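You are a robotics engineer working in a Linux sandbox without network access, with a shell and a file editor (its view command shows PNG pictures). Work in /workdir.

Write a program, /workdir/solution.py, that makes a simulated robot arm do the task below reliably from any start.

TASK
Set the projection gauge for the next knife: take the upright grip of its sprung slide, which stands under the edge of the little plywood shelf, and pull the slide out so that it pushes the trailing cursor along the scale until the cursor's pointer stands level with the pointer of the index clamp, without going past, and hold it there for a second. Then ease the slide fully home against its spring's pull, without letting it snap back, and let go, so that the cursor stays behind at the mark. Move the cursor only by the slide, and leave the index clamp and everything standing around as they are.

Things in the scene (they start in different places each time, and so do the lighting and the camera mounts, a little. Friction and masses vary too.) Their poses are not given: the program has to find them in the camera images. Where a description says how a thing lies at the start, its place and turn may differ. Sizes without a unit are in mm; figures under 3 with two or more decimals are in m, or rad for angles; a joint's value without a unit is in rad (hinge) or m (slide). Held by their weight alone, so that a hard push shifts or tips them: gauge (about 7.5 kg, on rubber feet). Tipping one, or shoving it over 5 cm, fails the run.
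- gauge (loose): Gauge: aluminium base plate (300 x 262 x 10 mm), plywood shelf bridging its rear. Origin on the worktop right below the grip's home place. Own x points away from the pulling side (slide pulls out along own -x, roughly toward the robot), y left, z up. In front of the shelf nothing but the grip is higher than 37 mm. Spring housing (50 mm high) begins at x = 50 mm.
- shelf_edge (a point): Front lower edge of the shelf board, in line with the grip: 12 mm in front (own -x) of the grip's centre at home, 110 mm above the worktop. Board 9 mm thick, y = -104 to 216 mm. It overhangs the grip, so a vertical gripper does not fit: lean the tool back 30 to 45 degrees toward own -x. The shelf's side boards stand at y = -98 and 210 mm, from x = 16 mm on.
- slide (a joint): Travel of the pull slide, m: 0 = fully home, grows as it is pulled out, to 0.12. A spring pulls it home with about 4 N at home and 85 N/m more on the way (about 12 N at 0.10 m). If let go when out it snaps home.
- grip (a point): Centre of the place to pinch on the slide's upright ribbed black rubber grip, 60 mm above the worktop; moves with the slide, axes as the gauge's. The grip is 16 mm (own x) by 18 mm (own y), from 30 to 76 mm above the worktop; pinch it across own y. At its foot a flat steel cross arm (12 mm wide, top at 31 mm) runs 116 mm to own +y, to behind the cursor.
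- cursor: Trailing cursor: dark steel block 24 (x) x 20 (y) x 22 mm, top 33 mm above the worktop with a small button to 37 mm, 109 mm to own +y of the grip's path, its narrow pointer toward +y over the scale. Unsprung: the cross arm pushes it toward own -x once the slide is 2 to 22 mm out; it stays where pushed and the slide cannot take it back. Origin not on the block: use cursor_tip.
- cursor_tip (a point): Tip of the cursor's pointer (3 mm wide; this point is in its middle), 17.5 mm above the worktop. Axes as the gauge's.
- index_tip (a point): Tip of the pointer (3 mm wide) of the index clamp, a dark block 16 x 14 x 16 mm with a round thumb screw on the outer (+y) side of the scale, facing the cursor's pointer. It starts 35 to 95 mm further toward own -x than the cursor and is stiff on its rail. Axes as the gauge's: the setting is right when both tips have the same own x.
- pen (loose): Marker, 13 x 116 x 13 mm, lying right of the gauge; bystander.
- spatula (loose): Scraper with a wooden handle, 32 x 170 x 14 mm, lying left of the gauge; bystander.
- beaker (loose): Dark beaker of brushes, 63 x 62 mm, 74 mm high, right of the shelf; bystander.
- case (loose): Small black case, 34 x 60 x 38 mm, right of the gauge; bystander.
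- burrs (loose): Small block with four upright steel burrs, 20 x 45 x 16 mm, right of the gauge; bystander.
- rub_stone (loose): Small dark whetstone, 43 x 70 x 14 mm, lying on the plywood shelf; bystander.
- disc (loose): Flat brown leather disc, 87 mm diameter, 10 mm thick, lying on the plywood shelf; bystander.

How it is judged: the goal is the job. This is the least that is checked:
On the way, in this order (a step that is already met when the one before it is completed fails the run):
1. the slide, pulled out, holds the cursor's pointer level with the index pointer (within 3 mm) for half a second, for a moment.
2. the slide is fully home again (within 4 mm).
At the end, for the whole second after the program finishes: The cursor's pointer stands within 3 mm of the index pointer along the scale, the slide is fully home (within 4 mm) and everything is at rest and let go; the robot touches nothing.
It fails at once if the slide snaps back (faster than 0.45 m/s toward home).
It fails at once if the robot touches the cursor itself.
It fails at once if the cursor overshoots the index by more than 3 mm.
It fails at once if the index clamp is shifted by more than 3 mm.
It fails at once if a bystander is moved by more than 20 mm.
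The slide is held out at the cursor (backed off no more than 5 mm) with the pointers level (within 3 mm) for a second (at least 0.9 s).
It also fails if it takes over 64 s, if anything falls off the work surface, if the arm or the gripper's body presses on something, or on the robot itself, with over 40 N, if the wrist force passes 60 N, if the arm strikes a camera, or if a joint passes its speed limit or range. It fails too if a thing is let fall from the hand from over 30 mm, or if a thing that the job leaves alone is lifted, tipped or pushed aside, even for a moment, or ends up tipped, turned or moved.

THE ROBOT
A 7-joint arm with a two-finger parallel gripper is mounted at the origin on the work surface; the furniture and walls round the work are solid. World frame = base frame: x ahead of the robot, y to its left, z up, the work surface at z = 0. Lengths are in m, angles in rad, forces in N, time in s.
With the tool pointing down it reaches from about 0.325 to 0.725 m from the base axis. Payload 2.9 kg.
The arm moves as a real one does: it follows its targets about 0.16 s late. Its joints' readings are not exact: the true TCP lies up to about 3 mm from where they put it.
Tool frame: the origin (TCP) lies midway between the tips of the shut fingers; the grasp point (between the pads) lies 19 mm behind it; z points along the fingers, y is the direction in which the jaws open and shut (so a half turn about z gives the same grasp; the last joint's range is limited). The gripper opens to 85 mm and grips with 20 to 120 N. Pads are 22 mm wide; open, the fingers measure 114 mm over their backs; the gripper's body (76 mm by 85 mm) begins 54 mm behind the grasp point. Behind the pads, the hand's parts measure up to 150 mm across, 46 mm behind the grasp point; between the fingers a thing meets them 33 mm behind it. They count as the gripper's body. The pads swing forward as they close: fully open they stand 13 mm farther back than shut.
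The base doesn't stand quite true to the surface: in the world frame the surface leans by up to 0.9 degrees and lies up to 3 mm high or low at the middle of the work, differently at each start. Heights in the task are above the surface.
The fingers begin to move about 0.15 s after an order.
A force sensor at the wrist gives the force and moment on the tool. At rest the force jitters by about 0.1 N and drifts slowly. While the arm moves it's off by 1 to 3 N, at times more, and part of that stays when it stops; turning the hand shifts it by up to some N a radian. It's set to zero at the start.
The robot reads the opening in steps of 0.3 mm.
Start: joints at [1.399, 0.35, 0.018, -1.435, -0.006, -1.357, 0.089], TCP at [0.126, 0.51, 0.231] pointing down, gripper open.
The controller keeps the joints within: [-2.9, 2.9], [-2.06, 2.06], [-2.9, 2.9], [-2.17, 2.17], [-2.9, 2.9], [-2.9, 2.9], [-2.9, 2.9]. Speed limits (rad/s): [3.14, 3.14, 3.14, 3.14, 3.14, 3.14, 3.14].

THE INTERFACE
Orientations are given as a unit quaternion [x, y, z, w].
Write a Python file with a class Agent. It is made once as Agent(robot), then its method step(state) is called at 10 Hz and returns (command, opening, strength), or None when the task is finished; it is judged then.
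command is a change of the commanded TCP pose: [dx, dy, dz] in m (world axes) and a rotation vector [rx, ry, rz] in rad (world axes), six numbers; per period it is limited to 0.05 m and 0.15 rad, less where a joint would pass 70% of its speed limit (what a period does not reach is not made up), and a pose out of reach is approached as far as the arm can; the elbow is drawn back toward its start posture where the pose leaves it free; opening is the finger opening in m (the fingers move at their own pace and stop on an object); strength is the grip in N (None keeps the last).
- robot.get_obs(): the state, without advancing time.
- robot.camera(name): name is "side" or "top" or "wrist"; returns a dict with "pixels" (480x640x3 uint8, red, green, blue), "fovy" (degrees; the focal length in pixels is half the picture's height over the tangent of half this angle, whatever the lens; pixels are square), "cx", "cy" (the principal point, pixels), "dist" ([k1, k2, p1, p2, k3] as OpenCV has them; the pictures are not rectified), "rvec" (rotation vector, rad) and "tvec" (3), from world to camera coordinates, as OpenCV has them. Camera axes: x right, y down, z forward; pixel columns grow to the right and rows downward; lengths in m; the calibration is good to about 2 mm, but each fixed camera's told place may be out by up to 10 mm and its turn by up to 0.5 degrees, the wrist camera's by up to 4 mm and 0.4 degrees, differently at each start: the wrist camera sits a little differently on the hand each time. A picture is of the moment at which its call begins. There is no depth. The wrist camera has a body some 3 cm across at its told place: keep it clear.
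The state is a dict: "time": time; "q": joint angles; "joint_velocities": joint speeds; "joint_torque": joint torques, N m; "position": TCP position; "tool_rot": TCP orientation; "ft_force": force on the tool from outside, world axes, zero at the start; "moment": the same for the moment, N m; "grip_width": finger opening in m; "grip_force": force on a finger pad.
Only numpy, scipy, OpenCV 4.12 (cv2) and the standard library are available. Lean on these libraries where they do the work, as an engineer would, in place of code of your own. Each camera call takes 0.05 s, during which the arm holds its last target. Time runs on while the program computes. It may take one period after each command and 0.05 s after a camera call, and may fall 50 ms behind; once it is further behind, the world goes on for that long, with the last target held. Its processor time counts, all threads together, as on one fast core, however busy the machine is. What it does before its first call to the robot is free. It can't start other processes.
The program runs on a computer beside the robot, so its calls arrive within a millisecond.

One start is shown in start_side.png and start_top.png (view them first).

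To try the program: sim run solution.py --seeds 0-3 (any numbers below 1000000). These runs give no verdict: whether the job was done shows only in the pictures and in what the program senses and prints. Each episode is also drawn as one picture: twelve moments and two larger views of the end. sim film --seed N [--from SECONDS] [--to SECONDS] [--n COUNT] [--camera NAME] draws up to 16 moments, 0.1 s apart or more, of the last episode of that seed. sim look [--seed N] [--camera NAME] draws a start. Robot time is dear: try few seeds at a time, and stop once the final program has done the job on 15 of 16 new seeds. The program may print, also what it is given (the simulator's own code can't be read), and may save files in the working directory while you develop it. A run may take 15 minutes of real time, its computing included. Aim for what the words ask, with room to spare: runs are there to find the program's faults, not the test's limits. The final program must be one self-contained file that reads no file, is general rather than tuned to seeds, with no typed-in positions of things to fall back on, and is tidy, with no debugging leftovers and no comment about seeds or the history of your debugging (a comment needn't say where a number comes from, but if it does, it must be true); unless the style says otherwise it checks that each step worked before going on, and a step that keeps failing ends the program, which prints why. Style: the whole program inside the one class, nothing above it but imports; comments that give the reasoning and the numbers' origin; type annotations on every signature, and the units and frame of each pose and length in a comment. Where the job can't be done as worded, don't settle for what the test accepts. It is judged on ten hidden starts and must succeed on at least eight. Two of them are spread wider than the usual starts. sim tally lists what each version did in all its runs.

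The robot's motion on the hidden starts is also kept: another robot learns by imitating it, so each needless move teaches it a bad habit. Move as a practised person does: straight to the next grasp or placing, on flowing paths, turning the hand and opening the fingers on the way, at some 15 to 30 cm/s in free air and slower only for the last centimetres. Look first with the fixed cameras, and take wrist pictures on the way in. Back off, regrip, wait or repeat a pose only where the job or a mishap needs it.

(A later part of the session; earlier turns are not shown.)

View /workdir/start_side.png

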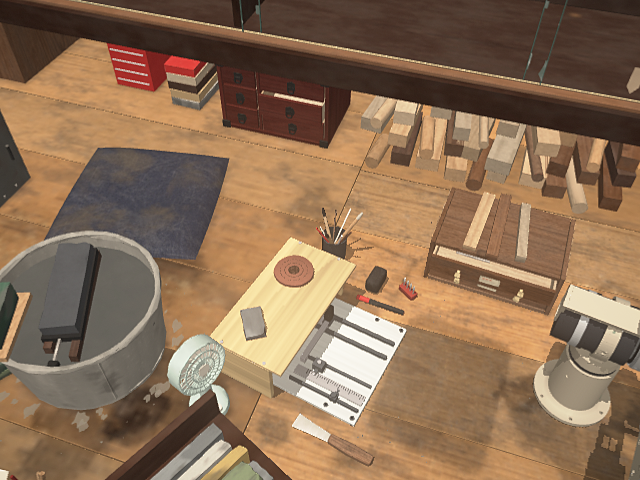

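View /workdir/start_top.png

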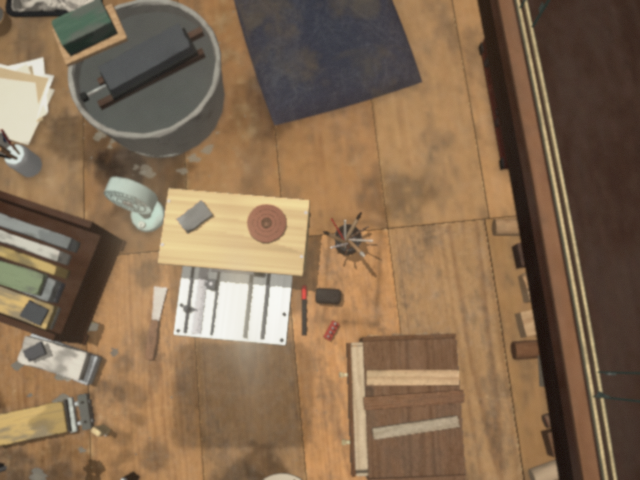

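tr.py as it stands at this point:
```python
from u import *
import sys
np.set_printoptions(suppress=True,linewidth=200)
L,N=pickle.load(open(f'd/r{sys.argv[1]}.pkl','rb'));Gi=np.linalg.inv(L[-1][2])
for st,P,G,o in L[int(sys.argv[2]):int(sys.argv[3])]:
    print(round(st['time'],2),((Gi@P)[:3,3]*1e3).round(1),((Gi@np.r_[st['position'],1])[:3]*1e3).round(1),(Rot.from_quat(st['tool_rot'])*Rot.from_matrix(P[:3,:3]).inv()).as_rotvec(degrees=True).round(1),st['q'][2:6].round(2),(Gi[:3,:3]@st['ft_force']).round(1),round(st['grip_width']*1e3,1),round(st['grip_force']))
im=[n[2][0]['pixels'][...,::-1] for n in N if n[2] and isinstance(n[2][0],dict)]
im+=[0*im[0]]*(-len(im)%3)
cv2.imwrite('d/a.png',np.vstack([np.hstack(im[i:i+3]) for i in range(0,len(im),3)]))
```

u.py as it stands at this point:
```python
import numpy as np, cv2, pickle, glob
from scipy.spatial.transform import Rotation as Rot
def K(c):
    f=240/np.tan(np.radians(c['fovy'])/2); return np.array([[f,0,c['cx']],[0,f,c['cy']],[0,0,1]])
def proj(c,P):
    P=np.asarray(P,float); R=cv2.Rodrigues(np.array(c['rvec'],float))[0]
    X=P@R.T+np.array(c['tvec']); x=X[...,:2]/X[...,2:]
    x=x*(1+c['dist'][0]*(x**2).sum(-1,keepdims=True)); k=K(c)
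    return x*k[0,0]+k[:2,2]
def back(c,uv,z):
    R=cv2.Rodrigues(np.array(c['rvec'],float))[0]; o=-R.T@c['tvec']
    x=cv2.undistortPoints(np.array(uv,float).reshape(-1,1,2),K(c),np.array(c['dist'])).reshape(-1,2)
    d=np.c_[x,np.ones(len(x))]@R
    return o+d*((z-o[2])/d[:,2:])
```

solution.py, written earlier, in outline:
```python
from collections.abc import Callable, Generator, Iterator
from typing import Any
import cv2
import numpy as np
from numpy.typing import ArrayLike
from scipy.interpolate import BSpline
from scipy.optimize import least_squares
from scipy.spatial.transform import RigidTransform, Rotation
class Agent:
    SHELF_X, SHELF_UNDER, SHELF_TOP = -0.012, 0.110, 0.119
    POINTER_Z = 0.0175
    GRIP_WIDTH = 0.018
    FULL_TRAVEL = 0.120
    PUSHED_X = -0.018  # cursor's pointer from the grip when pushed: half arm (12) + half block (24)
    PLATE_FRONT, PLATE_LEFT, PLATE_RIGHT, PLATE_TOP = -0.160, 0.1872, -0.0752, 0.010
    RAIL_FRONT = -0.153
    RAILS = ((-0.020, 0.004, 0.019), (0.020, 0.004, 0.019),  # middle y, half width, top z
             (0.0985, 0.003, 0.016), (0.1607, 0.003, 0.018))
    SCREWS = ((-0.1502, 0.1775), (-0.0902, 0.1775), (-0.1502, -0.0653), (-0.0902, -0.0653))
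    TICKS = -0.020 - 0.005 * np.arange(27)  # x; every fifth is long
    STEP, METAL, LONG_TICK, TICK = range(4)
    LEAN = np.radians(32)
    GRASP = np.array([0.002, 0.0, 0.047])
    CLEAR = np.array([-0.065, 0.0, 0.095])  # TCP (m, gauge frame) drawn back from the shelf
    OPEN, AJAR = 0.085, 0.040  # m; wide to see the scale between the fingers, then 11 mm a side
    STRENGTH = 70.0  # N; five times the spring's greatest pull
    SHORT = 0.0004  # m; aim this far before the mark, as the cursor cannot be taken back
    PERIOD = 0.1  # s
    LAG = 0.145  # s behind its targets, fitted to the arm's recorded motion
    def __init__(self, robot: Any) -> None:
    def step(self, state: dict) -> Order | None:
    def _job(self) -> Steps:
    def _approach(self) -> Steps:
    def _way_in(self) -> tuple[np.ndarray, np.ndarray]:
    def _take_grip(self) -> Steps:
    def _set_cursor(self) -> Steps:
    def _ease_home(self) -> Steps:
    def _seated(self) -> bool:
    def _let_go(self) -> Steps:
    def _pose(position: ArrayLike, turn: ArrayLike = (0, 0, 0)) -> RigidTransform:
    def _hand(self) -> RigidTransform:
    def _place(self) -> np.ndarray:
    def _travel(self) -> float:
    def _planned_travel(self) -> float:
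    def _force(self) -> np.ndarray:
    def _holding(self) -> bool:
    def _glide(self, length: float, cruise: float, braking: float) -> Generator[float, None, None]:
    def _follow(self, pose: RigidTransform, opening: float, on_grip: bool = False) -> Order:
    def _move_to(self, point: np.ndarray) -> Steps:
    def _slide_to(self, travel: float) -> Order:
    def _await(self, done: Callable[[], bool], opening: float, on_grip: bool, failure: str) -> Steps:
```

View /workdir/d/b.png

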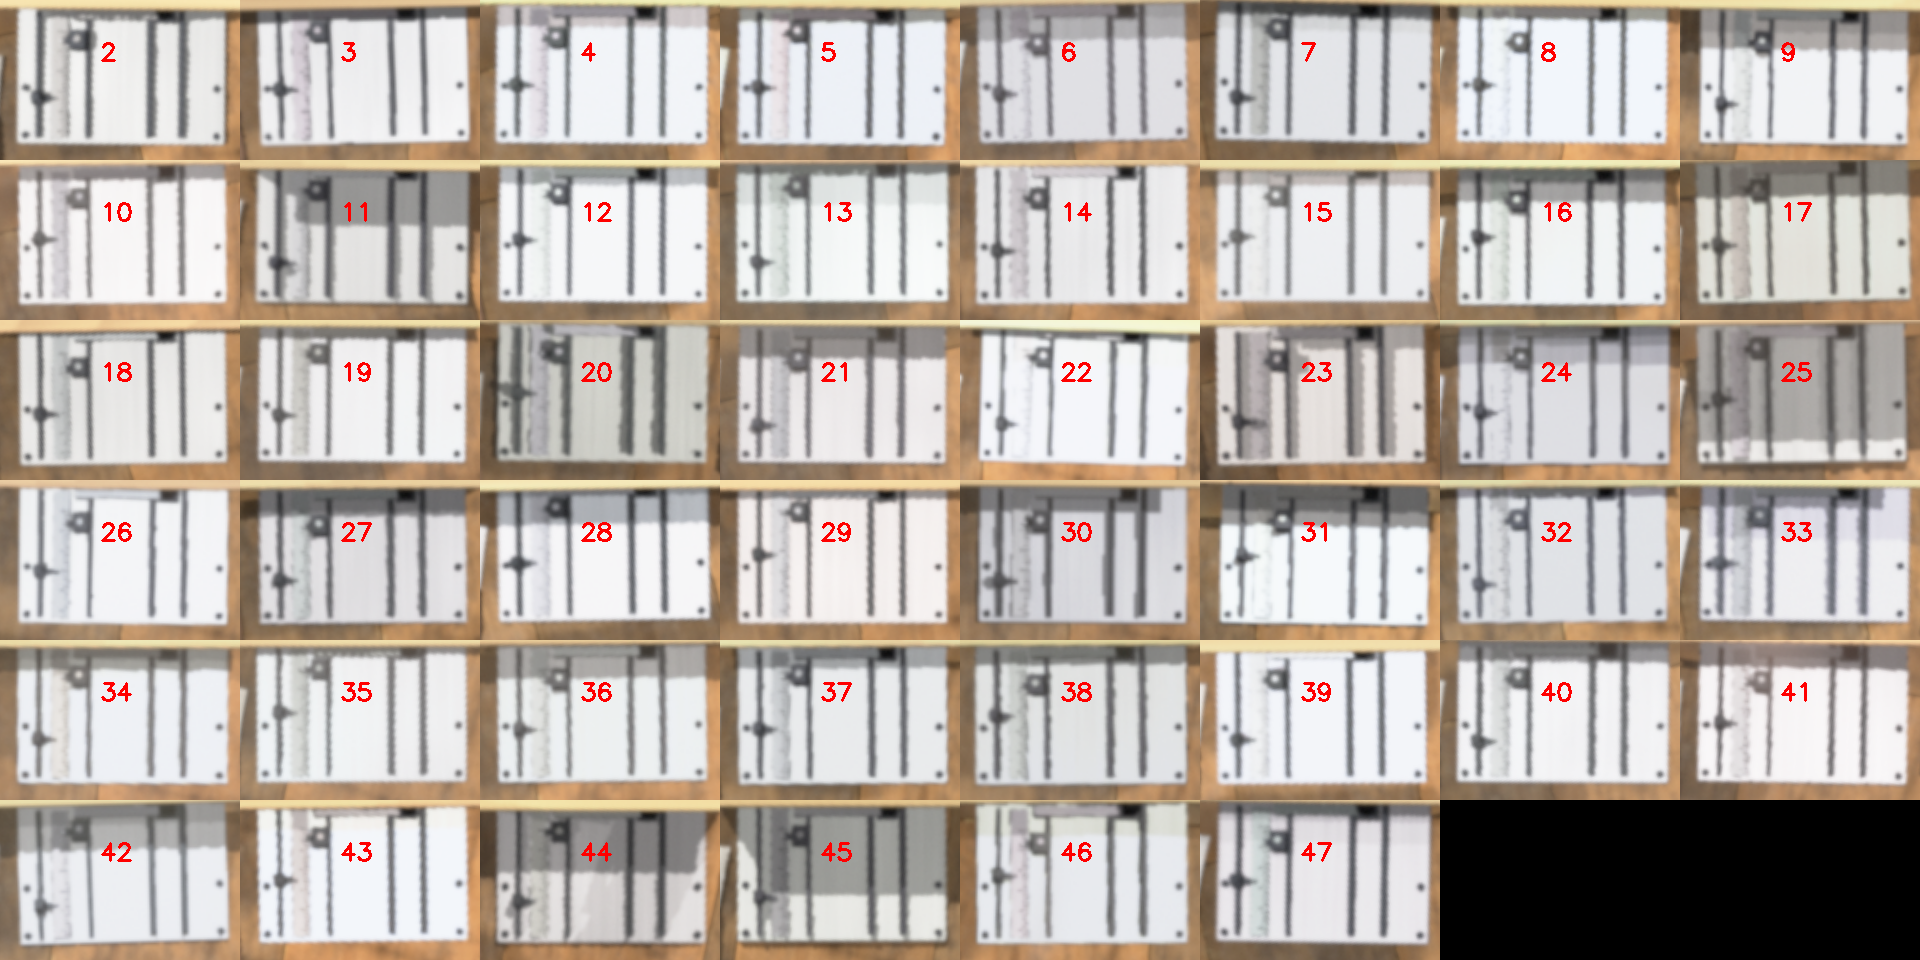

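```bash
cd /workdir; sed -i "s/,1e-4)\[...,::-1\])/,1e-4)[...,::-1].astype('u1'))/" dev.txt; cat solution.py dev.txt > dev.py; for s in 11 20 23 45; do sim run dev.py --seeds $s; done | tee o.txt;  python3 tr.py $(grep -oP 'log \K\d+' o.txt|head -1) 0 135
```

```text
seed 11: ran (15.45 s)
  peaks (forces smoothed over 0.04 s; joint_speed as a share of its limit): {'wrist_N': 19.12, 'joint_speed': 0.62}
  printed:
     t2.20 [-132  185  171] share 0.61 None
     t2.35 [-118  156  162] share 0.74 [11.8  6.2 -1.4]
          loc -112.24 
     t2.50 [-120  125  157] share 0.75 [ 0.9  0.1 -2.4]
          loc -112.21 
     t3.25 [-86  22  87] share 0.71 [3.1 0.6 0.7]
     pinch 4.50-5.10 [ 2.9  1.1 45.2] [-8.8 -6.3 13.2] gauge [ 0.546 -0.023 -0.003] [ -0.4  -0.5 -16. ]
     t6.70 [-79   0  46] share 0.99 [-0.1  0.6 -0.8]
          loc -99.7 exp -99.72
     t7.85 [-90   0  47] share 1.00 [-0.2  0.5 -0.7]
          loc -111.67 exp -111.40
     let go 11.20 travel -0.08 [ 0.4 -0.3 15. ]
     done 12.6 max q4 -2.17
     t14.10 [-99 145 132] share 0.95 [-2.2  2.3  0.6]
    SHORT BY 0.20 mm
    log 48273 cpu 0.038
seed 11 drawn, picture: /workdir/pics/film_8_11.png
1 run
seed 20: ran (14.7 s)
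  peaks (forces smoothed over 0.04 s; joint_speed as a share of its limit): {'wrist_N': 11.96, 'joint_speed': 0.39}
  printed:
     t2.50 [-122  188  171] share 0.94 [ 2.8  4.8 -0.9]
          loc -78.17 
     t2.65 [-120  147  165] share 0.95 [ 0.4 -0.2 -0. ]
          loc -78.09 
     t3.50 [-88  19  85] share 0.91 [ 2.1 -0.4 -1. ]
     pinch 4.75-5.25 [ 2.9  0.6 46.2] [-2.9  0.6  4.6] gauge [ 0.613 -0.08  -0.002] [ 0.2 -0.1 -1.6]
     t6.35 [-42   0  46] share 0.97 [0.1 0.  0.1]
          loc -63.22 exp -63.27
     t7.20 [-57   0  46] share 1.00 [ 0.4 -0.1  0.2]
          loc -77.48 exp -77.47
     let go 10.45 travel 0.08 [-0.8  0.3  7.6]
     done 11.8 max q4 -2.13
     t13.35 [-99 136 130] share 0.95 [-1.5  0.1  1.1]
    SHORT BY 0.50 mm
    log 48801 cpu 0.040
seed 20 drawn, picture: /workdir/pics/film_9_20.png
1 run
seed 23: ran (15.9 s)
  peaks (forces smoothed over 0.04 s; joint_speed as a share of its limit): {'wrist_N': 14.64, 'joint_speed': 0.32}
  printed:
     t3.00 [-121  167  166] share 0.97 [-3.2  5.6  2.4]
          loc -109.19 
     t3.15 [-112  129  155] share 0.94 [ 0.4 -0.1 -0.8]
          loc -109.22 
     t3.90 [-89  21  87] share 0.90 [ 1.9 -0.2 -0.8]
     pinch 5.25-5.75 [ 2.7  1.1 46.5] [-3.8  1.   4.7] gauge [ 0.618 -0.21   0.001] [  0.3   0.1 -13.5]
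     t7.25 [-74   0  46] share 0.97 [ 0.6 -0.1  0.3]
          loc -94.5 exp -94.39
     t8.10 [-88   0  46] share 0.99 [-0.1 -0.5  0. ]
          loc -108.21 exp -108.23
     let go 11.65 travel 0.06 [-0.7  0.5  7.9]
     done 13.1 max q4 -2.06
     t14.55 [-100  136  130] share 0.96 [-1.9  0.1  1.3]
    SHORT BY 1.02 mm
    log 48183 cpu 0.036
seed 23 drawn, picture: /workdir/pics/film_10_23.png
1 run
seed 45: ran (13.9 s)
  peaks (forces smoothed over 0.04 s; joint_speed as a share of its limit): {'wrist_N': 1.33, 'joint_speed': 0.65}
  printed:
     t3.00 [-114  187  164] share 0.68 [-35.3   6.8   3.4]
          loc -81.29 
     t3.15 [-84 143 154] share 0.68 [ 0.4 -0.6 -0.7]
          loc -81.42 
     t4.00 [-86  17  84] share 0.80 [ 1.7 -0.8 -1.6]
     let go 7.25 travel -1.94 [ 0.2 -0.  -0.2]
     t8.65 [-65  -2  94] share 0.81 [ 0.2  1.1 -0.2]
     let go 11.20 travel -1.74 [ 0.1 -0.5 -0.2]
    Stopped: the fingers do not close on the grip
    log 29788 cpu 0.030
seed 45 drawn, picture: /workdir/pics/film_11_45.png
1 run
0.0 [-543.3  394.6  241. ] [-548.   395.5  241.6] [-0.  0.  0.] [ 0.02 -1.43 -0.01 -1.36] [0. 0. 0.] 85.5 0
0.2 [-534.   392.7  239.9] [-548.   395.5  241.7] [-0.   0.1  0.3] [ 0.02 -1.43 -0.01 -1.36] [-0.1 -0.   0.1] 85.5 0
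0.3 [-520.   389.8  238.2] [-546.8  395.4  242.5] [-0.1  0.2  1.1] [ 0.02 -1.43 -0.01 -1.36] [ 0.  -0.1  0.2] 84.9 0
0.4 [-501.4  385.7  235.9] [-542.6  395.3  243. ] [-0.1  0.5  2.7] [ 0.01 -1.44 -0.01 -1.35] [-1.   0.4  1. ] 84.9 0
0.5 [-478.2  380.2  233.1] [-527.5  392.1  240.5] [-0.7  1.2  4.5] [ 0.   -1.45 -0.01 -1.34] [-0.3  0.1 -0.8] 84.9 0
0.6 [-451.3  373.2  229.7] [-509.3  387.9  237.5] [-1.3  2.2  7.2] [-0.01 -1.47 -0.01 -1.33] [-0.1  0.9 -0. ] 84.9 0
0.7 [-424.6  365.5  226.3] [-488.   382.5  234.1] [-1.9  3.4  9.9] [-0.03 -1.5  -0.01 -1.3 ] [ 0.6 -0.3 -0.9] 84.9 0
0.8 [-398.1  357.   223. ] [-462.6  376.2  230.9] [-2.4  4.2 12.3] [-0.06 -1.53 -0.02 -1.27] [ 0.6 -0.2 -0. ] 84.9 0
0.9 [-371.9  347.7  219.5] [-435.1  368.2  227.6] [-2.9  5.  14.1] [-0.09 -1.56 -0.03 -1.23] [ 1.  -0.3 -0.1] 84.9 0
1.0 [-346.   337.6  216.1] [-405.8  358.8  224.2] [-3.4  5.5 15.3] [-0.13 -1.6  -0.05 -1.19] [ 1.3 -0.4  0.8] 84.9 0
1.1 [-320.6  326.3  212.6] [-380.4  349.9  220.9] [-3.6  6.  16.4] [-0.17 -1.64 -0.08 -1.14] [-1.5  0.1  0.2] 84.9 0
1.2 [-295.7  314.   209. ] [-353.9  339.6  217.5] [-3.7  6.2 17. ] [-0.21 -1.68 -0.11 -1.09] [0.8 0.2 0.2] 84.9 0
1.3 [-271.5  300.4  205.3] [-328.3  328.6  214. ] [-3.8  6.4 17.1] [-0.25 -1.72 -0.15 -1.04] [-0.6  0.3  0.8] 84.9 0
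1.4 [-248.1  285.5  201.6] [-303.8  316.7  210.4] [-3.7  6.4 16.8] [-0.29 -1.76 -0.2  -0.99] [ 0.8 -1.  -0.8] 84.9 0
1.5 [-225.8  269.1  197.7] [-280.   303.8  206.8] [-3.6  6.2 16.2] [-0.33 -1.79 -0.24 -0.94] [ 1.1 -0.  -0.1] 84.9 0
1.6 [-204.7  251.2  193.7] [-257.   289.8  203.9] [-3.3  5.8 15.2] [-0.37 -1.82 -0.29 -0.9 ] [-1.2 -0.2  0.2] 84.9 0
1.7 [-185.1  231.7  189.3] [-234.7  274.5  201.7] [-2.7  5.3 13.8] [-0.41 -1.86 -0.34 -0.86] [-1.2 -0.2 -0.1] 84.9 0
1.8 [-167.1  210.7  184.6] [-213.7  257.7  197.8] [-2.3  4.6 12. ] [-0.46 -1.89 -0.38 -0.82] [-0.  -0.5  0.6] 84.9 0
1.9 [-151.1  188.4  179.2] [-194.   239.4  193.3] [-1.8  3.8  9.8] [-0.5  -1.92 -0.42 -0.79] [ 0.3 -0.3 -0.3] 84.9 0
2.0 [-138.3  165.7  173.1] [-176.6  220.4  188.3] [-1.2  2.8  7.2] [-0.54 -1.95 -0.45 -0.75] [0.  0.1 0. ] 84.9 0
2.1 [-129.1  142.8  166.2] [-160.2  199.5  182.8] [-0.6  1.7  4.2] [-0.58 -1.98 -0.48 -0.71] [0.1 0.1 1.2] 84.9 0
2.2 [-123.3  120.5  158.2] [-146.   177.1  176.7] [-0.1  0.8  1.6] [-0.61 -2.01 -0.5  -0.66] [ 0.3 -0.  -0.7] 84.9 0
2.35 [-116.5  101.9  148. ] [-132.1  147.8  166.9] [ 0.2  0.4 -0.3] [-0.65 -2.06 -0.52 -0.6 ] [ 0.7  0.5 -0.2] 84.9 0
2.5 [-111.5   83.3  136.9] [-124.2  124.1  158. ] [ 0.1  0.3 -0.9] [-0.68 -2.1  -0.54 -0.55] [-0.1  0.1  0.6] 84.9 0
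2.65 [-107.2   66.3  125.4] [-117.   104.   149.5] [ 0.   0.1 -0.8] [-0.72 -2.14 -0.54 -0.48] [0.5 0.5 0.7] 84.9 0
2.75 [-103.1   50.9  113.7] [-114.4   90.3  139.3] [ 0.1  0.4 -0.5] [-0.78 -2.16 -0.48 -0.42] [-0.4  0.3  0.3] 79.3 0
2.85 [-98.6  37.2 102. ] [-112.4   75.   126.8] [ 0.1  0.9 -0.1] [-0.85 -2.16 -0.33 -0.35] [-0.  -0.3  0.5] 65.9 0
2.95 [-93.4  25.2  90.6] [-109.    60.7  115.6] [0.1 1.  0.3] [-0.9  -2.17 -0.15 -0.3 ] [-0.3 -0.3  0.5] 51.1 0
3.05 [-86.9  15.3  79.6] [-104.    47.4  105.6] [0.1 0.7 0.6] [-0.92 -2.17  0.02 -0.25] [-0.  -0.2  0.2] 40.1 0
3.15 [-78.7   7.9  69.7] [-96.8  32.7  96.6] [0.1 0.3 0.4] [-0.92 -2.17  0.16 -0.21] [-0.5 -0.1  0.7] 40.1 0
3.25 [-67.7   3.8  61.7] [-89.2  19.9  86.8] [ 0.2 -0.   0.2] [-0.88 -2.17  0.26 -0.18] [ 0.1 -0.5 -0.3] 40.1 0
3.4 [-56.3   1.6  56. ] [-78.7   5.   74.3] [ 0.3 -0.2 -0.3] [-0.82 -2.17  0.33 -0.14] [-0.1  0.8 -0. ] 40.1 0
3.5 [-45.3   0.6  52.3] [-73.6  -0.   65.4] [ 0.1  0.  -0.2] [-0.78 -2.17  0.34 -0.12] [-0.9 -0.4  0.1] 40.1 0
3.6 [-35.3   0.1  50. ] [-63.3  -3.4  59.1] [-0.  -0.  -0.3] [-0.73 -2.15  0.34 -0.1 ] [-0.3 -0.5  0.1] 40.1 0
3.7 [-26.4  -0.   48.6] [-52.1  -6.5  54.3] [-0.1 -0.1 -0.6] [-0.69 -2.14  0.34 -0.09] [-0.8 -0.4  0.2] 40.1 0
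3.8 [-18.7  -0.1  47.8] [-41.7  -6.3  50.9] [-0.  -0.1 -0.7] [-0.66 -2.12  0.34 -0.09] [-0.3 -0.  -0.8] 40.1 0
3.9 [-12.2  -0.1  47.4] [-31.5  -5.8  49.1] [-0.1 -0.2 -0.7] [-0.64 -2.09  0.34 -0.09] [-0.1  0.2 -0.8] 40.1 0
4.0 [-7.  -0.  47.1] [-21.6  -4.2  48.4] [-0.1 -0.4 -0.6] [-0.62 -2.07  0.34 -0.09] [0.5 0.1 0.3] 40.1 0
4.1 [-2.9 -0.  47. ] [-14.1  -0.9  46.9] [-0.1 -0.4 -0.3] [-0.61 -2.05  0.33 -0.1 ] [ 0.  -0.4 -0.2] 40.1 0
4.2 [-0.1 -0.  47. ] [-8.3  1.8 45.8] [-0.1 -0.3 -0.1] [-0.59 -2.04  0.33 -0.1 ] [-0.6  0.1 -0.6] 40.1 0
4.3 [ 1.5 -0.  47. ] [-3.7  3.5 45.2] [-0.1 -0.2  0.1] [-0.59 -2.03  0.32 -0.11] [-0.4  0.1 -0.9] 40.1 0
4.4 [ 2. -0. 47.] [-0.5  4.3 45. ] [-0.1 -0.1  0.2] [-0.58 -2.02  0.32 -0.11] [0.  0.1 0. ] 40.1 0
4.5 [ 2. -0. 47.] [ 1.6  4.3 45.1] [-0.1 -0.1  0.2] [-0.58 -2.01  0.32 -0.12] [-0.1 -0.1  0. ] 40.1 0
4.6 [ 2. -0. 47.] [ 2.6  3.9 45.2] [-0.1 -0.   0.2] [-0.57 -2.01  0.32 -0.12] [-0.3  0.2  0.1] 40.1 0
4.7 [ 2. -0. 47.] [ 2.8  3.3 45.1] [-0.1  0.   0.2] [-0.57 -2.01  0.32 -0.12] [-0.2 -0.1 -0.1] 40.1 0
4.8 [ 2. -0. 47.] [ 2.8  3.  45. ] [-0.1  0.1  0.2] [-0.57 -2.01  0.32 -0.12] [0.  0.1 0. ] 34.2 0
4.9 [ 2. -0. 47.] [ 2.9  1.9 45.1] [ 0.2 -0.  -0.4] [-0.57 -2.01  0.31 -0.12] [-0.1 -8.9  3.3] 19.3 5
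5.0 [ 2. -0. 47.] [ 2.9  1.1 45.2] [ 0.2  0.  -0.4] [-0.57 -2.01  0.31 -0.12] [-7.7 -7.7 12.2] 16.3 68
5.1 [ 0.9 -0.  47. ] [ 2.9  1.1 45.2] [ 0.2  0.  -0.4] [-0.57 -2.01  0.31 -0.12] [-9.  -6.  13.3] 16.3 68
5.2 [-3.1 -0.  47. ] [ 2.9  1.1 45.2] [ 0.1  0.  -0.4] [-0.57 -2.01  0.31 -0.12] [-9.2 -5.9 13.6] 16.3 68
5.3 [-9.1 -0.  47. ] [ 2.8  1.1 45.4] [ 0.1  0.  -0.4] [-0.58 -2.01  0.31 -0.12] [-2.1 -5.6  1.9] 16.3 68
5.4 [-17.1  -0.   47. ] [ 0.6  1.  45.5] [ 0.1  0.1 -0.4] [-0.58 -2.01  0.31 -0.12] [ 5.2 -4.5 -3.4] 16.3 68
5.5 [-25.1  -0.   47. ] [-4.2  1.  45.6] [ 0.1  0.1 -0.4] [-0.59 -2.03  0.31 -0.12] [ 7.8 -4.  -7. ] 16.3 68
5.6 [-33.  -0.  47.] [-11.    0.8  45.6] [-0.   0.1 -0.3] [-0.6  -2.04  0.31 -0.11] [ 8.  -4.5 -7.6] 16.3 68
5.7 [-40.3  -0.   47. ] [-18.6   0.7  45.7] [-0.   0.1 -0.3] [-0.61 -2.06  0.32 -0.1 ] [ 8.7 -5.2 -8.1] 16.3 68
5.8 [-47.2  -0.   47. ] [-26.3   0.7  45.8] [-0.   0.  -0.3] [-0.62 -2.08  0.32 -0.09] [ 9.6 -5.2 -7.9] 16.3 68
5.9 [-53.5  -0.   47. ] [-33.9   0.6  45.9] [-0.  -0.  -0.3] [-0.64 -2.1   0.33 -0.09] [10.2 -4.6 -7.2] 16.3 68
6.0 [-59.4  -0.   47. ] [-41.1   0.5  45.9] [-0.  -0.1 -0.3] [-0.65 -2.11  0.34 -0.08] [10.6 -4.8 -7.9] 16.3 68
6.1 [-64.8  -0.   47. ] [-47.7   0.5  46. ] [-0.  -0.2 -0.3] [-0.67 -2.13  0.36 -0.07] [10.6 -5.3 -7.8] 16.3 68
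6.2 [-69.6  -0.   47. ] [-53.9   0.4  46.1] [-0.1 -0.3 -0.3] [-0.68 -2.14  0.38 -0.07] [11.3 -4.9 -7.4] 16.3 68
6.3 [-74.  -0.  47.] [-59.7   0.3  46.1] [-0.1 -0.4 -0.3] [-0.7  -2.15  0.42 -0.07] [11.8 -5.  -7.5] 16.3 68
6.4 [-77.9  -0.   47. ] [-65.    0.3  46.2] [-0.1 -0.5 -0.3] [-0.71 -2.15  0.48 -0.07] [ 12.5  -5.1 -10.8] 16.3 68
6.5 [-81.2  -0.   47. ] [-70.4   0.3  46.3] [ 0.  -0.5 -0.3] [-0.73 -2.16  0.54 -0.07] [ 12.2  -5.1 -12.3] 16.3 69
6.6 [-84.1  -0.   47. ] [-75.4   0.3  46.4] [ 0.1 -0.5 -0.3] [-0.75 -2.16  0.61 -0.08] [ 12.6  -5.1 -12.9] 16.3 69
6.7 [-86.5  -0.   47. ] [-78.8   0.3  46.5] [ 0.1 -0.6 -0.2] [-0.77 -2.16  0.67 -0.09] [ 12.9  -4.9 -13.3] 16.3 69
6.85 [-88.3  -0.   47. ] [-82.1   0.3  46.5] [ 0.1 -0.8 -0.2] [-0.79 -2.16  0.74 -0.09] [ 13.1  -4.4 -11.5] 16.3 69
6.95 [-89.7  -0.   47. ] [-83.9   0.3  46.5] [ 0.1 -0.9 -0.2] [-0.8  -2.16  0.78 -0.1 ] [13.6 -3.7 -9. ] 16.3 69
7.05 [-90.6  -0.   47. ] [-85.5   0.3  46.5] [ 0.  -0.9 -0.2] [-0.81 -2.16  0.83 -0.1 ] [13.2 -2.9 -6.3] 16.3 69
7.15 [-90.9  -0.   47. ] [-87.    0.2  46.5] [-0.  -1.  -0.2] [-0.82 -2.16  0.86 -0.1 ] [13.4 -2.4 -4.2] 16.3 69
7.25 [-90.9  -0.   47. ] [-88.1   0.3  46.5] [-0.  -1.1 -0.2] [-0.83 -2.16  0.89 -0.11] [13.5 -2.  -2.7] 16.3 69
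7.35 [-90.9  -0.   47. ] [-88.9   0.2  46.5] [-0.  -1.1 -0.2] [-0.84 -2.16  0.91 -0.11] [13.5 -1.9 -2. ] 16.3 69
7.45 [-90.9  -0.   47. ] [-89.4   0.2  46.5] [-0.  -1.1 -0.2] [-0.84 -2.16  0.92 -0.11] [13.5 -1.8 -1.3] 16.3 70
7.55 [-90.9  -0.   47. ] [-89.8   0.2  46.5] [-0.  -1.1 -0.2] [-0.84 -2.16  0.93 -0.11] [13.5 -1.9 -1.1] 16.3 70
7.65 [-90.9  -0.   47. ] [-90.1   0.2  46.5] [-0.1 -1.1 -0.2] [-0.85 -2.16  0.94 -0.11] [13.7 -1.9 -1. ] 16.3 70
7.75 [-90.9  -0.   47. ] [-90.4   0.2  46.5] [-0.1 -1.1 -0.2] [-0.85 -2.16  0.94 -0.12] [13.8 -1.9 -0.9] 16.3 70
7.85 [-90.9  -0.   47. ] [-90.5   0.2  46.5] [-0.1 -1.1 -0.2] [-0.85 -2.16  0.95 -0.12] [13.8 -1.8 -1.1] 16.3 70
8.0 [-90.9  -0.   47. ] [-90.7   0.2  46.5] [-0.1 -1.1 -0.2] [-0.85 -2.16  0.95 -0.12] [13.7 -1.8 -0.8] 16.3 70
8.1 [-90.9  -0.   47. ] [-90.8   0.2  46.5] [-0.1 -1.1 -0.2] [-0.85 -2.16  0.95 -0.12] [13.8 -1.8 -0.9] 16.3 70
8.2 [-90.9  -0.   47. ] [-90.8   0.3  46.5] [-0.1 -1.1 -0.2] [-0.85 -2.16  0.95 -0.12] [13.9 -1.7 -1. ] 16.3 70
8.3 [-90.9  -0.   47. ] [-90.8   0.2  46.5] [-0.1 -1.1 -0.2] [-0.85 -2.16  0.95 -0.12] [13.8 -1.8 -0.9] 16.3 70
8.4 [-90.9  -0.   47. ] [-90.9   0.2  46.5] [-0.1 -1.1 -0.2] [-0.85 -2.16  0.95 -0.12] [13.8 -1.8 -1. ] 16.3 70
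8.5 [-90.9  -0.   47. ] [-90.9   0.2  46.5] [-0.1 -1.1 -0.2] [-0.85 -2.16  0.95 -0.12] [13.8 -1.8 -1. ] 16.3 70
8.6 [-90.9  -0.   47. ] [-90.9   0.2  46.5] [-0.1 -1.1 -0.2] [-0.85 -2.16  0.95 -0.12] [13.8 -1.8 -1. ] 16.3 70
8.7 [-90.9  -0.   47. ] [-90.9   0.2  46.5] [-0.1 -1.1 -0.2] [-0.85 -2.16  0.95 -0.12] [13.8 -1.8 -0.9] 16.3 70
8.8 [-90.9  -0.   47. ] [-90.9   0.2  46.5] [-0.1 -1.1 -0.2] [-0.85 -2.16  0.96 -0.12] [13.8 -1.8 -0.9] 16.3 70
8.9 [-90.9  -0.   47. ] [-90.9   0.2  46.5] [-0.1 -1.1 -0.2] [-0.85 -2.16  0.96 -0.12] [13.8 -1.8 -1.1] 16.3 70
9.0 [-88.5  -0.   47. ] [-90.9   0.2  46.5] [-0.1 -1.1 -0.2] [-0.85 -2.16  0.96 -0.12] [13.9 -1.8 -1. ] 16.3 70
9.1 [-83.7  -0.   47. ] [-90.9   0.2  46.5] [-0.1 -1.1 -0.2] [-0.85 -2.16  0.96 -0.12] [13.5 -1.8  0.2] 16.3 70
9.2 [-76.5  -0.   47. ] [-90.3   0.1  46.4] [-0.  -1.1 -0.2] [-0.85 -2.16  0.96 -0.12] [11.1  1.2  2.5] 16.3 70
9.3 [-68.5  -0.   47. ] [-87.    0.2  46.4] [ 0.  -1.1 -0.2] [-0.85 -2.15  0.96 -0.12] [10.1  1.1  2.5] 16.3 70
9.4 [-60.5  -0.   47. ] [-81.5   0.3  46.4] [ 0.  -1.1 -0.2] [-0.84 -2.14  0.96 -0.13] [9.5 1.2 2.9] 16.3 70
9.5 [-52.5  -0.   47. ] [-74.4   0.3  46.3] [ 0.  -1.  -0.2] [-0.83 -2.12  0.95 -0.14] [9.3 1.  2.6] 16.3 70
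9.6 [-44.7  -0.   47. ] [-66.8   0.4  46.2] [ 0.  -1.  -0.2] [-0.82 -2.1   0.95 -0.14] [8.1 1.6 3.6] 16.3 70
9.7 [-37.4  -0.   47. ] [-58.8   0.5  46.2] [ 0.  -1.  -0.2] [-0.81 -2.08  0.94 -0.15] [7.8 1.3 3.5] 16.3 71
9.8 [-30.8  -0.   47. ] [-50.8   0.6  46.1] [ 0.1 -0.9 -0.2] [-0.8  -2.07  0.94 -0.16] [6.9 1.3 3.9] 16.3 71
9.9 [-24.7  -0.   47. ] [-43.2   0.7  46.1] [ 0.1 -0.9 -0.2] [-0.79 -2.05  0.94 -0.17] [6.  1.5 4.1] 16.3 71
10.0 [-19.3  -0.   47. ] [-36.1   0.8  46. ] [ 0.1 -0.9 -0.2] [-0.79 -2.03  0.93 -0.18] [5.7 2.7 3.8] 16.3 71
10.1 [-14.4  -0.   47. ] [-29.6   0.8  46. ] [ 0.1 -0.8 -0.2] [-0.78 -2.01  0.93 -0.19] [5.8 3.1 4.2] 16.3 71
10.2 [-10.1  -0.   47. ] [-23.6   1.   45.9] [ 0.1 -0.8 -0.2] [-0.78 -2.    0.93 -0.19] [5.3 1.9 3.8] 16.3 71
10.3 [-6.5 -0.  47. ] [-18.3   1.   45.9] [ 0.1 -0.8 -0.2] [-0.77 -1.99  0.92 -0.2 ] [4.9 1.8 3.8] 16.3 71
10.4 [-3.4 -0.  47. ] [-13.7   1.1  45.8] [ 0.1 -0.8 -0.2] [-0.77 -1.97  0.91 -0.21] [4.4 2.  3.6] 16.3 71
10.5 [-1. -0. 47.] [-9.7  1.2 45.8] [ 0.1 -0.7 -0.1] [-0.76 -1.97  0.9  -0.21] [4.3 2.4 5.7] 16.3 71
10.6 [ 0.9 -0.  47. ] [-6.3  1.2 45.7] [ 0.1 -0.7 -0.1] [-0.76 -1.96  0.89 -0.21] [4.  1.7 6.3] 16.3 71
10.7 [ 2.1 -0.  47. ] [-3.5  1.3 45.7] [ 0.1 -0.6 -0.1] [-0.75 -1.95  0.88 -0.21] [3.7 1.8 6.1] 16.3 71
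10.8 [ 2.8 -0.  47. ] [-1.2  1.2 45.7] [ 0.1 -0.6 -0.1] [-0.74 -1.95  0.87 -0.21] [3.5 1.7 5.3] 16.3 71
10.9 [ 2.9 -0.  47. ] [ 0.4  1.2 45.6] [ 0.1 -0.6 -0.1] [-0.74 -1.94  0.86 -0.21] [3.3 1.8 6.2] 16.3 71
11.0 [ 2.9 -0.  47. ] [ 1.7  1.3 45.6] [ 0.1 -0.5 -0. ] [-0.73 -1.94  0.85 -0.21] [3.5 1.7 9.3] 16.3 71
11.1 [ 3.3 -0.  47. ] [ 2.6  1.3 45.5] [ 0.  -0.5 -0. ] [-0.73 -1.94  0.83 -0.21] [ 3.3  1.4 11.6] 16.3 72
11.2 [ 3.3 -0.  47. ] [ 3.   1.3 45.4] [-0.  -0.4 -0. ] [-0.73 -1.94  0.82 -0.21] [ 0.1 -0.1 15.1] 16.3 72
11.3 [ 3.3 -0.  47. ] [ 3.   1.4 45.4] [-0.  -0.4 -0. ] [-0.72 -1.94  0.81 -0.21] [-1.4 -0.4 13.8] 16.3 72
11.4 [ 3.3 -0.  47. ] [ 1.1  1.3 43.5] [0.  0.1 0.2] [-0.72 -1.94  0.8  -0.21] [ 1.6 -0.7 -1.2] 22.3 0
11.5 [-3.2 -0.  51.6] [ 0.8  0.2 43.3] [0.  0.3 0.1] [-0.71 -1.94  0.79 -0.21] [-0.1 -0.3  0. ] 37.1 0
11.6 [-16.3  -0.   60.8] [ 0.1 -0.6 44.4] [-0.   0.2  0.1] [-0.71 -1.95  0.77 -0.21] [ 0.3 -0.5 -0.2] 40.1 0
11.7 [-28.1  -0.   69.1] [-4.4  0.4 47.9] [0.  0.1 0.2] [-0.72 -1.96  0.76 -0.21] [ 0.5  0.4 -0.9] 40.1 0
11.8 [-38.3  -0.   76.2] [-11.9   0.   55.9] [-0.1 -0.1  0.1] [-0.76 -1.98  0.75 -0.21] [ 0.6 -0.3  0.4] 40.1 0
11.9 [-46.8  -0.   82.2] [-22.2   0.5  64. ] [-0.  -0.2  0.1] [-0.8  -1.99  0.73 -0.22] [-0.3  0.   0.3] 40.1 0
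12.0 [-53.7  -0.   87.1] [-32.2   0.8  71.6] [-0.  -0.2  0.1] [-0.84 -2.01  0.72 -0.24] [-0.3  0.5  0.4] 40.1 0
12.1 [-59.   -0.   90.8] [-41.4   0.9  78.3] [-0.  -0.2  0.1] [-0.88 -2.03  0.71 -0.25] [-0.5  0.3  0.6] 40.1 0
12.2 [-62.6  -0.   93.3] [-49.3   1.   83.9] [ 0.  -0.1  0.2] [-0.91 -2.04  0.71 -0.26] [-0.2 -0.1  0.1] 40.1 0
12.3 [-64.6  -0.   94.7] [-55.8   1.5  88.4] [ 0.  -0.1  0.2] [-0.95 -2.05  0.7  -0.27] [-0.3 -0.1 -0.1] 40.1 0
12.4 [-65.  -0.  95.] [-61.    2.3  91.8] [ 0.  -0.1  0.3] [-0.97 -2.06  0.7  -0.28] [-0.  -0.1  0.3] 40.1 0
12.5 [-65.   0.  95.] [-64.7   3.2  94. ] [ 0.  -0.   0.5] [-0.99 -2.06  0.69 -0.28] [-0.9  1.  -0.1] 40.1 0
12.6 [-67.8  11.3  97.8] [-65.8   0.8  95.3] [-0.  -0.   0.2] [-1.   -2.06  0.69 -0.29] [-0.2 -0.2  0.2] 40.1 0
12.7 [-73.5  33.9 103.5] [-66.3  -1.   96.4] [ 0.1 -0.  -0.2] [-1.   -2.06  0.69 -0.29] [ 0.1  0.1 -0.5] 40.1 0
12.8 [-79.3  57.  109.3] [-69.7   0.6  97.6] [ 0.2  0.2 -0.9] [-1.03 -2.06  0.69 -0.3 ] [-0.7 -1.  -0.5] 46.0 0
12.9 [-84.3  77.3 114.3] [-73.5  16.5 100.9] [ 0.1  0.3 -0.8] [-1.06 -2.05  0.69 -0.33] [-0.5 -1.   0.1] 60.6 0
13.0 [-88.7  94.7 118.7] [-77.6  37.4 105.7] [ 0.   0.4 -0.6] [-1.09 -2.02  0.69 -0.37] [-0.8 -0.6  0.5] 74.5 0
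13.1 [-92.3 109.3 122.3] [-81.9  58.9 110.7] [ 0.   0.3 -0.5] [-1.12 -2.    0.69 -0.4 ] [-0.5 -1.   0.8] 84.9 0
13.2 [-95.3 121.1 125.3] [-86.6  79.9 115.2] [ 0.2  0.2 -0.4] [-1.15 -1.97  0.69 -0.44] [-0.3 -0.3  0.1] 84.9 0
13.3 [-97.5 130.  127.5] [-91.5  99.3 119.4] [ 0.3  0.1 -0.1] [-1.16 -1.95  0.69 -0.46] [-0.3 -0.3  0.2] 84.9 0
13.4 [-99.  136.1 129. ] [-95.1 114.1 122.9] [0.2 0.1 0.1] [-1.17 -1.93  0.67 -0.48] [-0.2  0.2 -0. ] 84.9 0
13.5 [-99.8 139.4 129.8] [-97.7 125.2 125.8] [0.2 0.1 0.1] [-1.18 -1.92  0.65 -0.5 ] [-0.4 -0.1  0.8] 84.9 0
13.6 [-100.   139.9  130. ] [-99.3 132.9 128.3] [ 0.2 -0.   0.1] [-1.18 -1.91  0.63 -0.51] [-1.1  0.1 -0.1] 84.9 0
13.7 [-100.  140.  130.] [-98.9 136.4 131.3] [ 0.  -0.2 -0.1] [-1.18 -1.9   0.61 -0.51] [-0.3 -0.2  0.5] 84.9 0
13.8 [-100.  140.  130.] [-98.9 138.7 131.2] [-0.3 -0.2 -0.1] [-1.17 -1.89  0.59 -0.51] [-0.5  0.2  0.3] 84.9 0
```

```bash
cd /workdir; cat > ov.py <<'E'
from u import *
import sys
from solution import *
A=Agent(None);T=RigidTransform.from_matrix;o=[]
for f in sys.argv[1:]:
  L,N=pickle.load(open(f'd/r{f}.pkl','rb'))
  for name,st,a,G,m in N[:3]:
    A.state=st;A.mount=T(m);p=dict(a[0],pixels=a[0]['pixels'].astype('f4'),view=T(a[0]['view']));G0=T(G);G=A._fit_gauge(p,G0) or G0
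    v=p['view']*G;mk=A._gauge_marks(v.inv().translation);mk=mk[~A._behind_fingers((A.mount.inv()*v).apply(mk[:,:3]))]
    px,n,seen=A._find_marks(p,v,mk,2.5);e=A._project(p,v.apply(mk[:,:3]));im=a[0]['pixels'][...,::-1].copy()
    for u,q,k in zip(e,px,seen):cv2.circle(im,tuple(u.round().astype(int)),1,(0,255,0) if k and np.linalg.norm(u-q)<1 else (0,0,255),-1)
    o.append(im)
cv2.imwrite('d/a.png',np.vstack([np.hstack(o[i:i+3]) for i in range(0,len(o),3)]))
E
python3 ov.py 29788 48273
```

View /workdir/d/a.png

```text
Traceback (most recent call last):
  File "/workdir/ov.py", line 8, in <module>
    A.state=st;A.mount=T(m);p=dict(a[0],pixels=a[0]['pixels'].astype('f4'),view=T(a[0]['view']));G0=T(G);G=A._fit_gauge(p,G0) or G0
                                                                                                           ^^^^^^^^^^^^^^^^^^^^^^^^
  File "scipy/spatial/transform/_rigid_transform.pyx", line 1360, in scipy.spatial.transform._rigid_transform.RigidTransform.__len__
TypeError: Single transform has no len().
```

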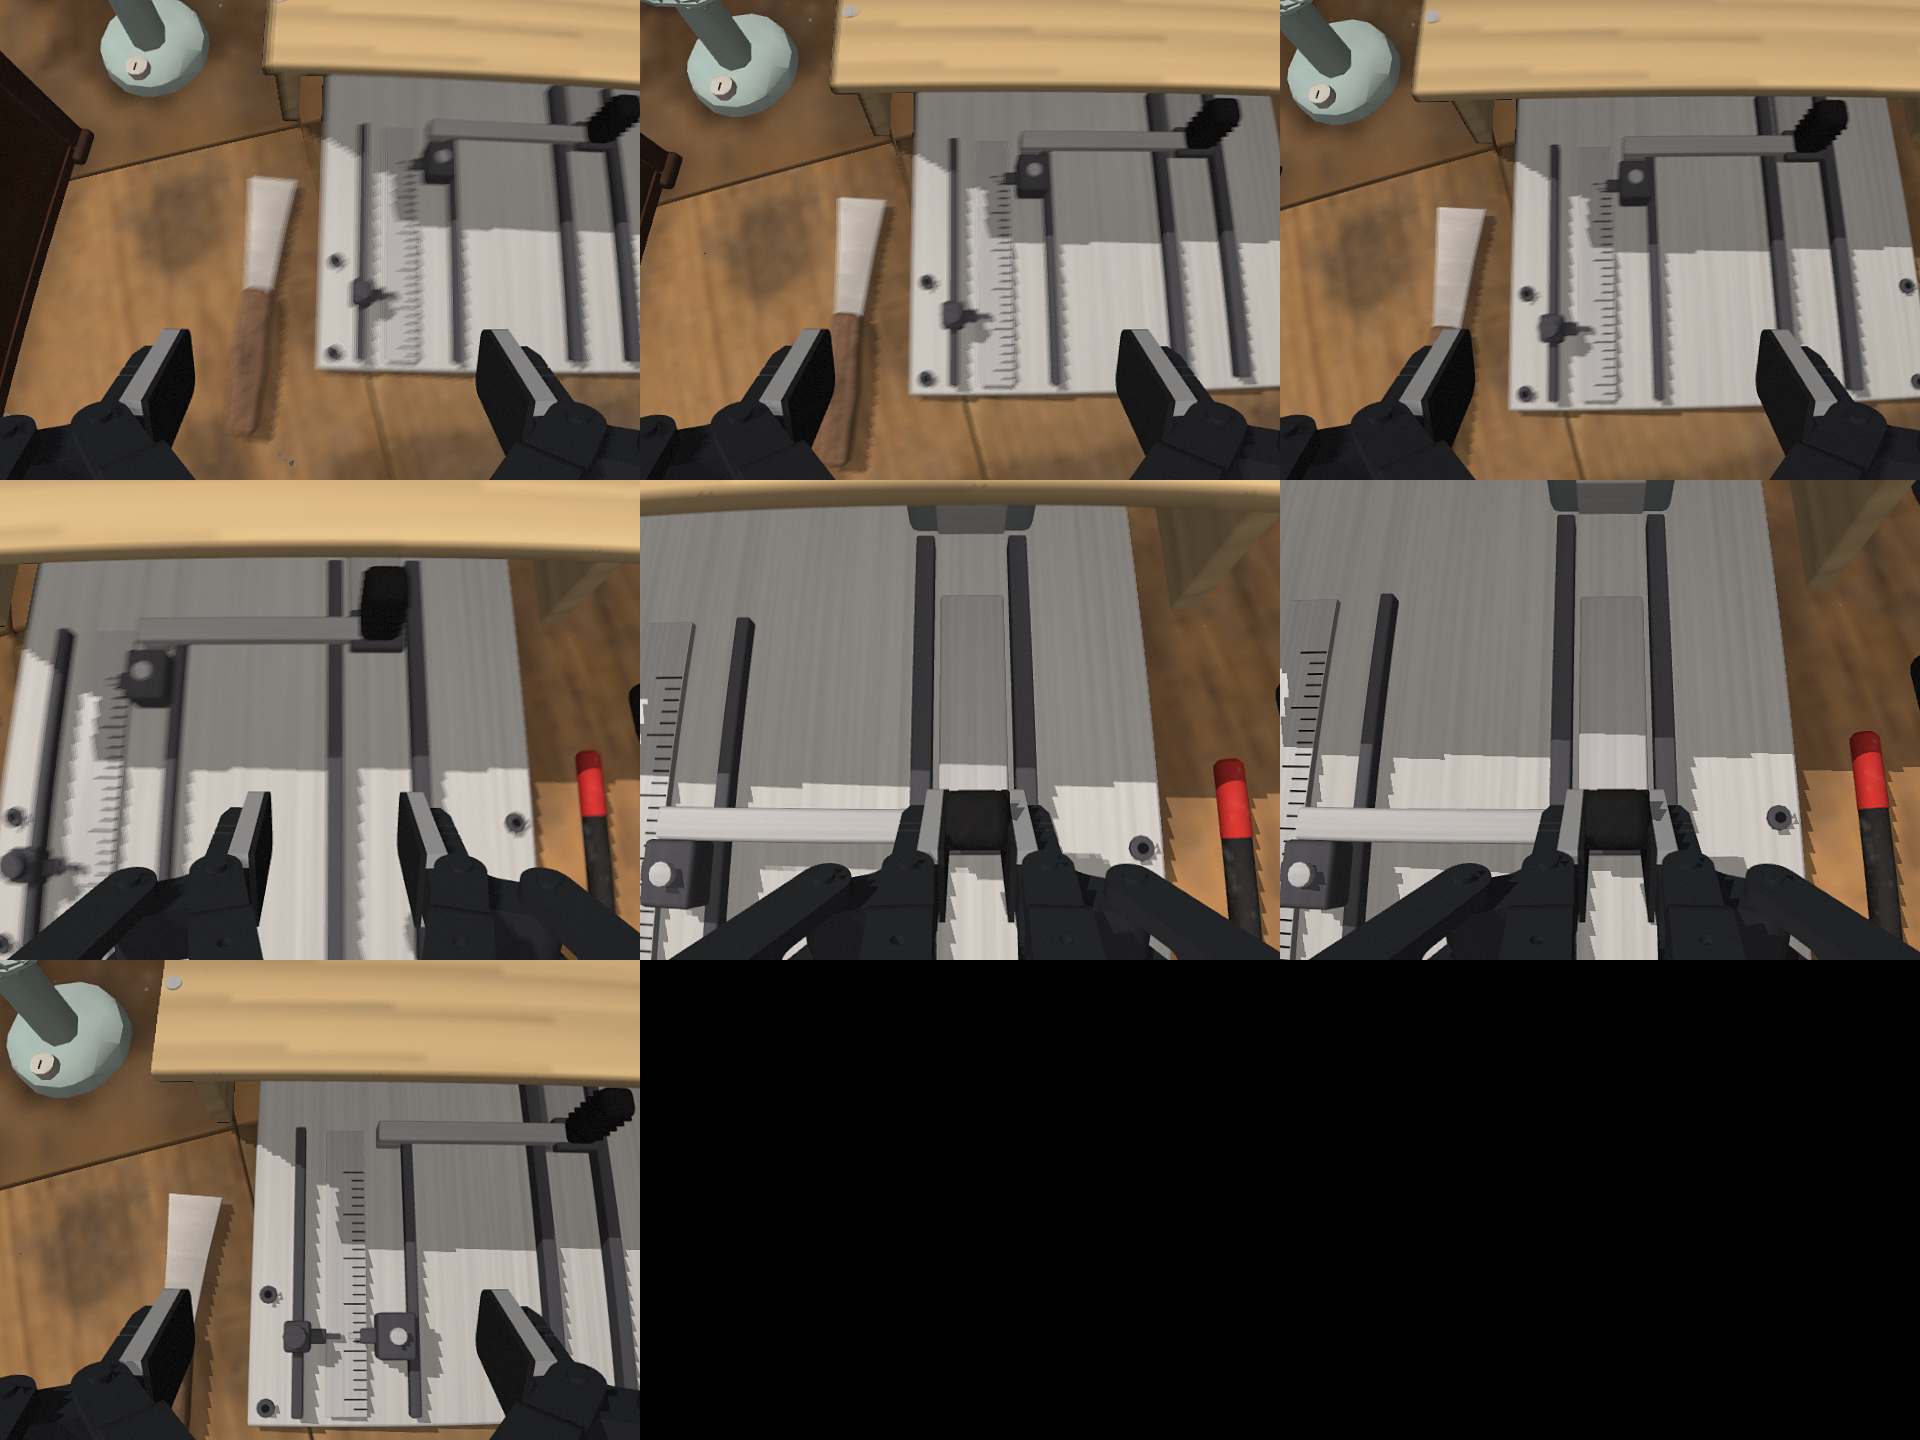

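```bash
cd /workdir; sed -i 's/G=A._fit_gauge(p,G0) or G0/G=A._fit_gauge(p,G0);G=G0 if G is None else G/' ov.py; python3 ov.py 29788 48273
```

View /workdir/d/a.png

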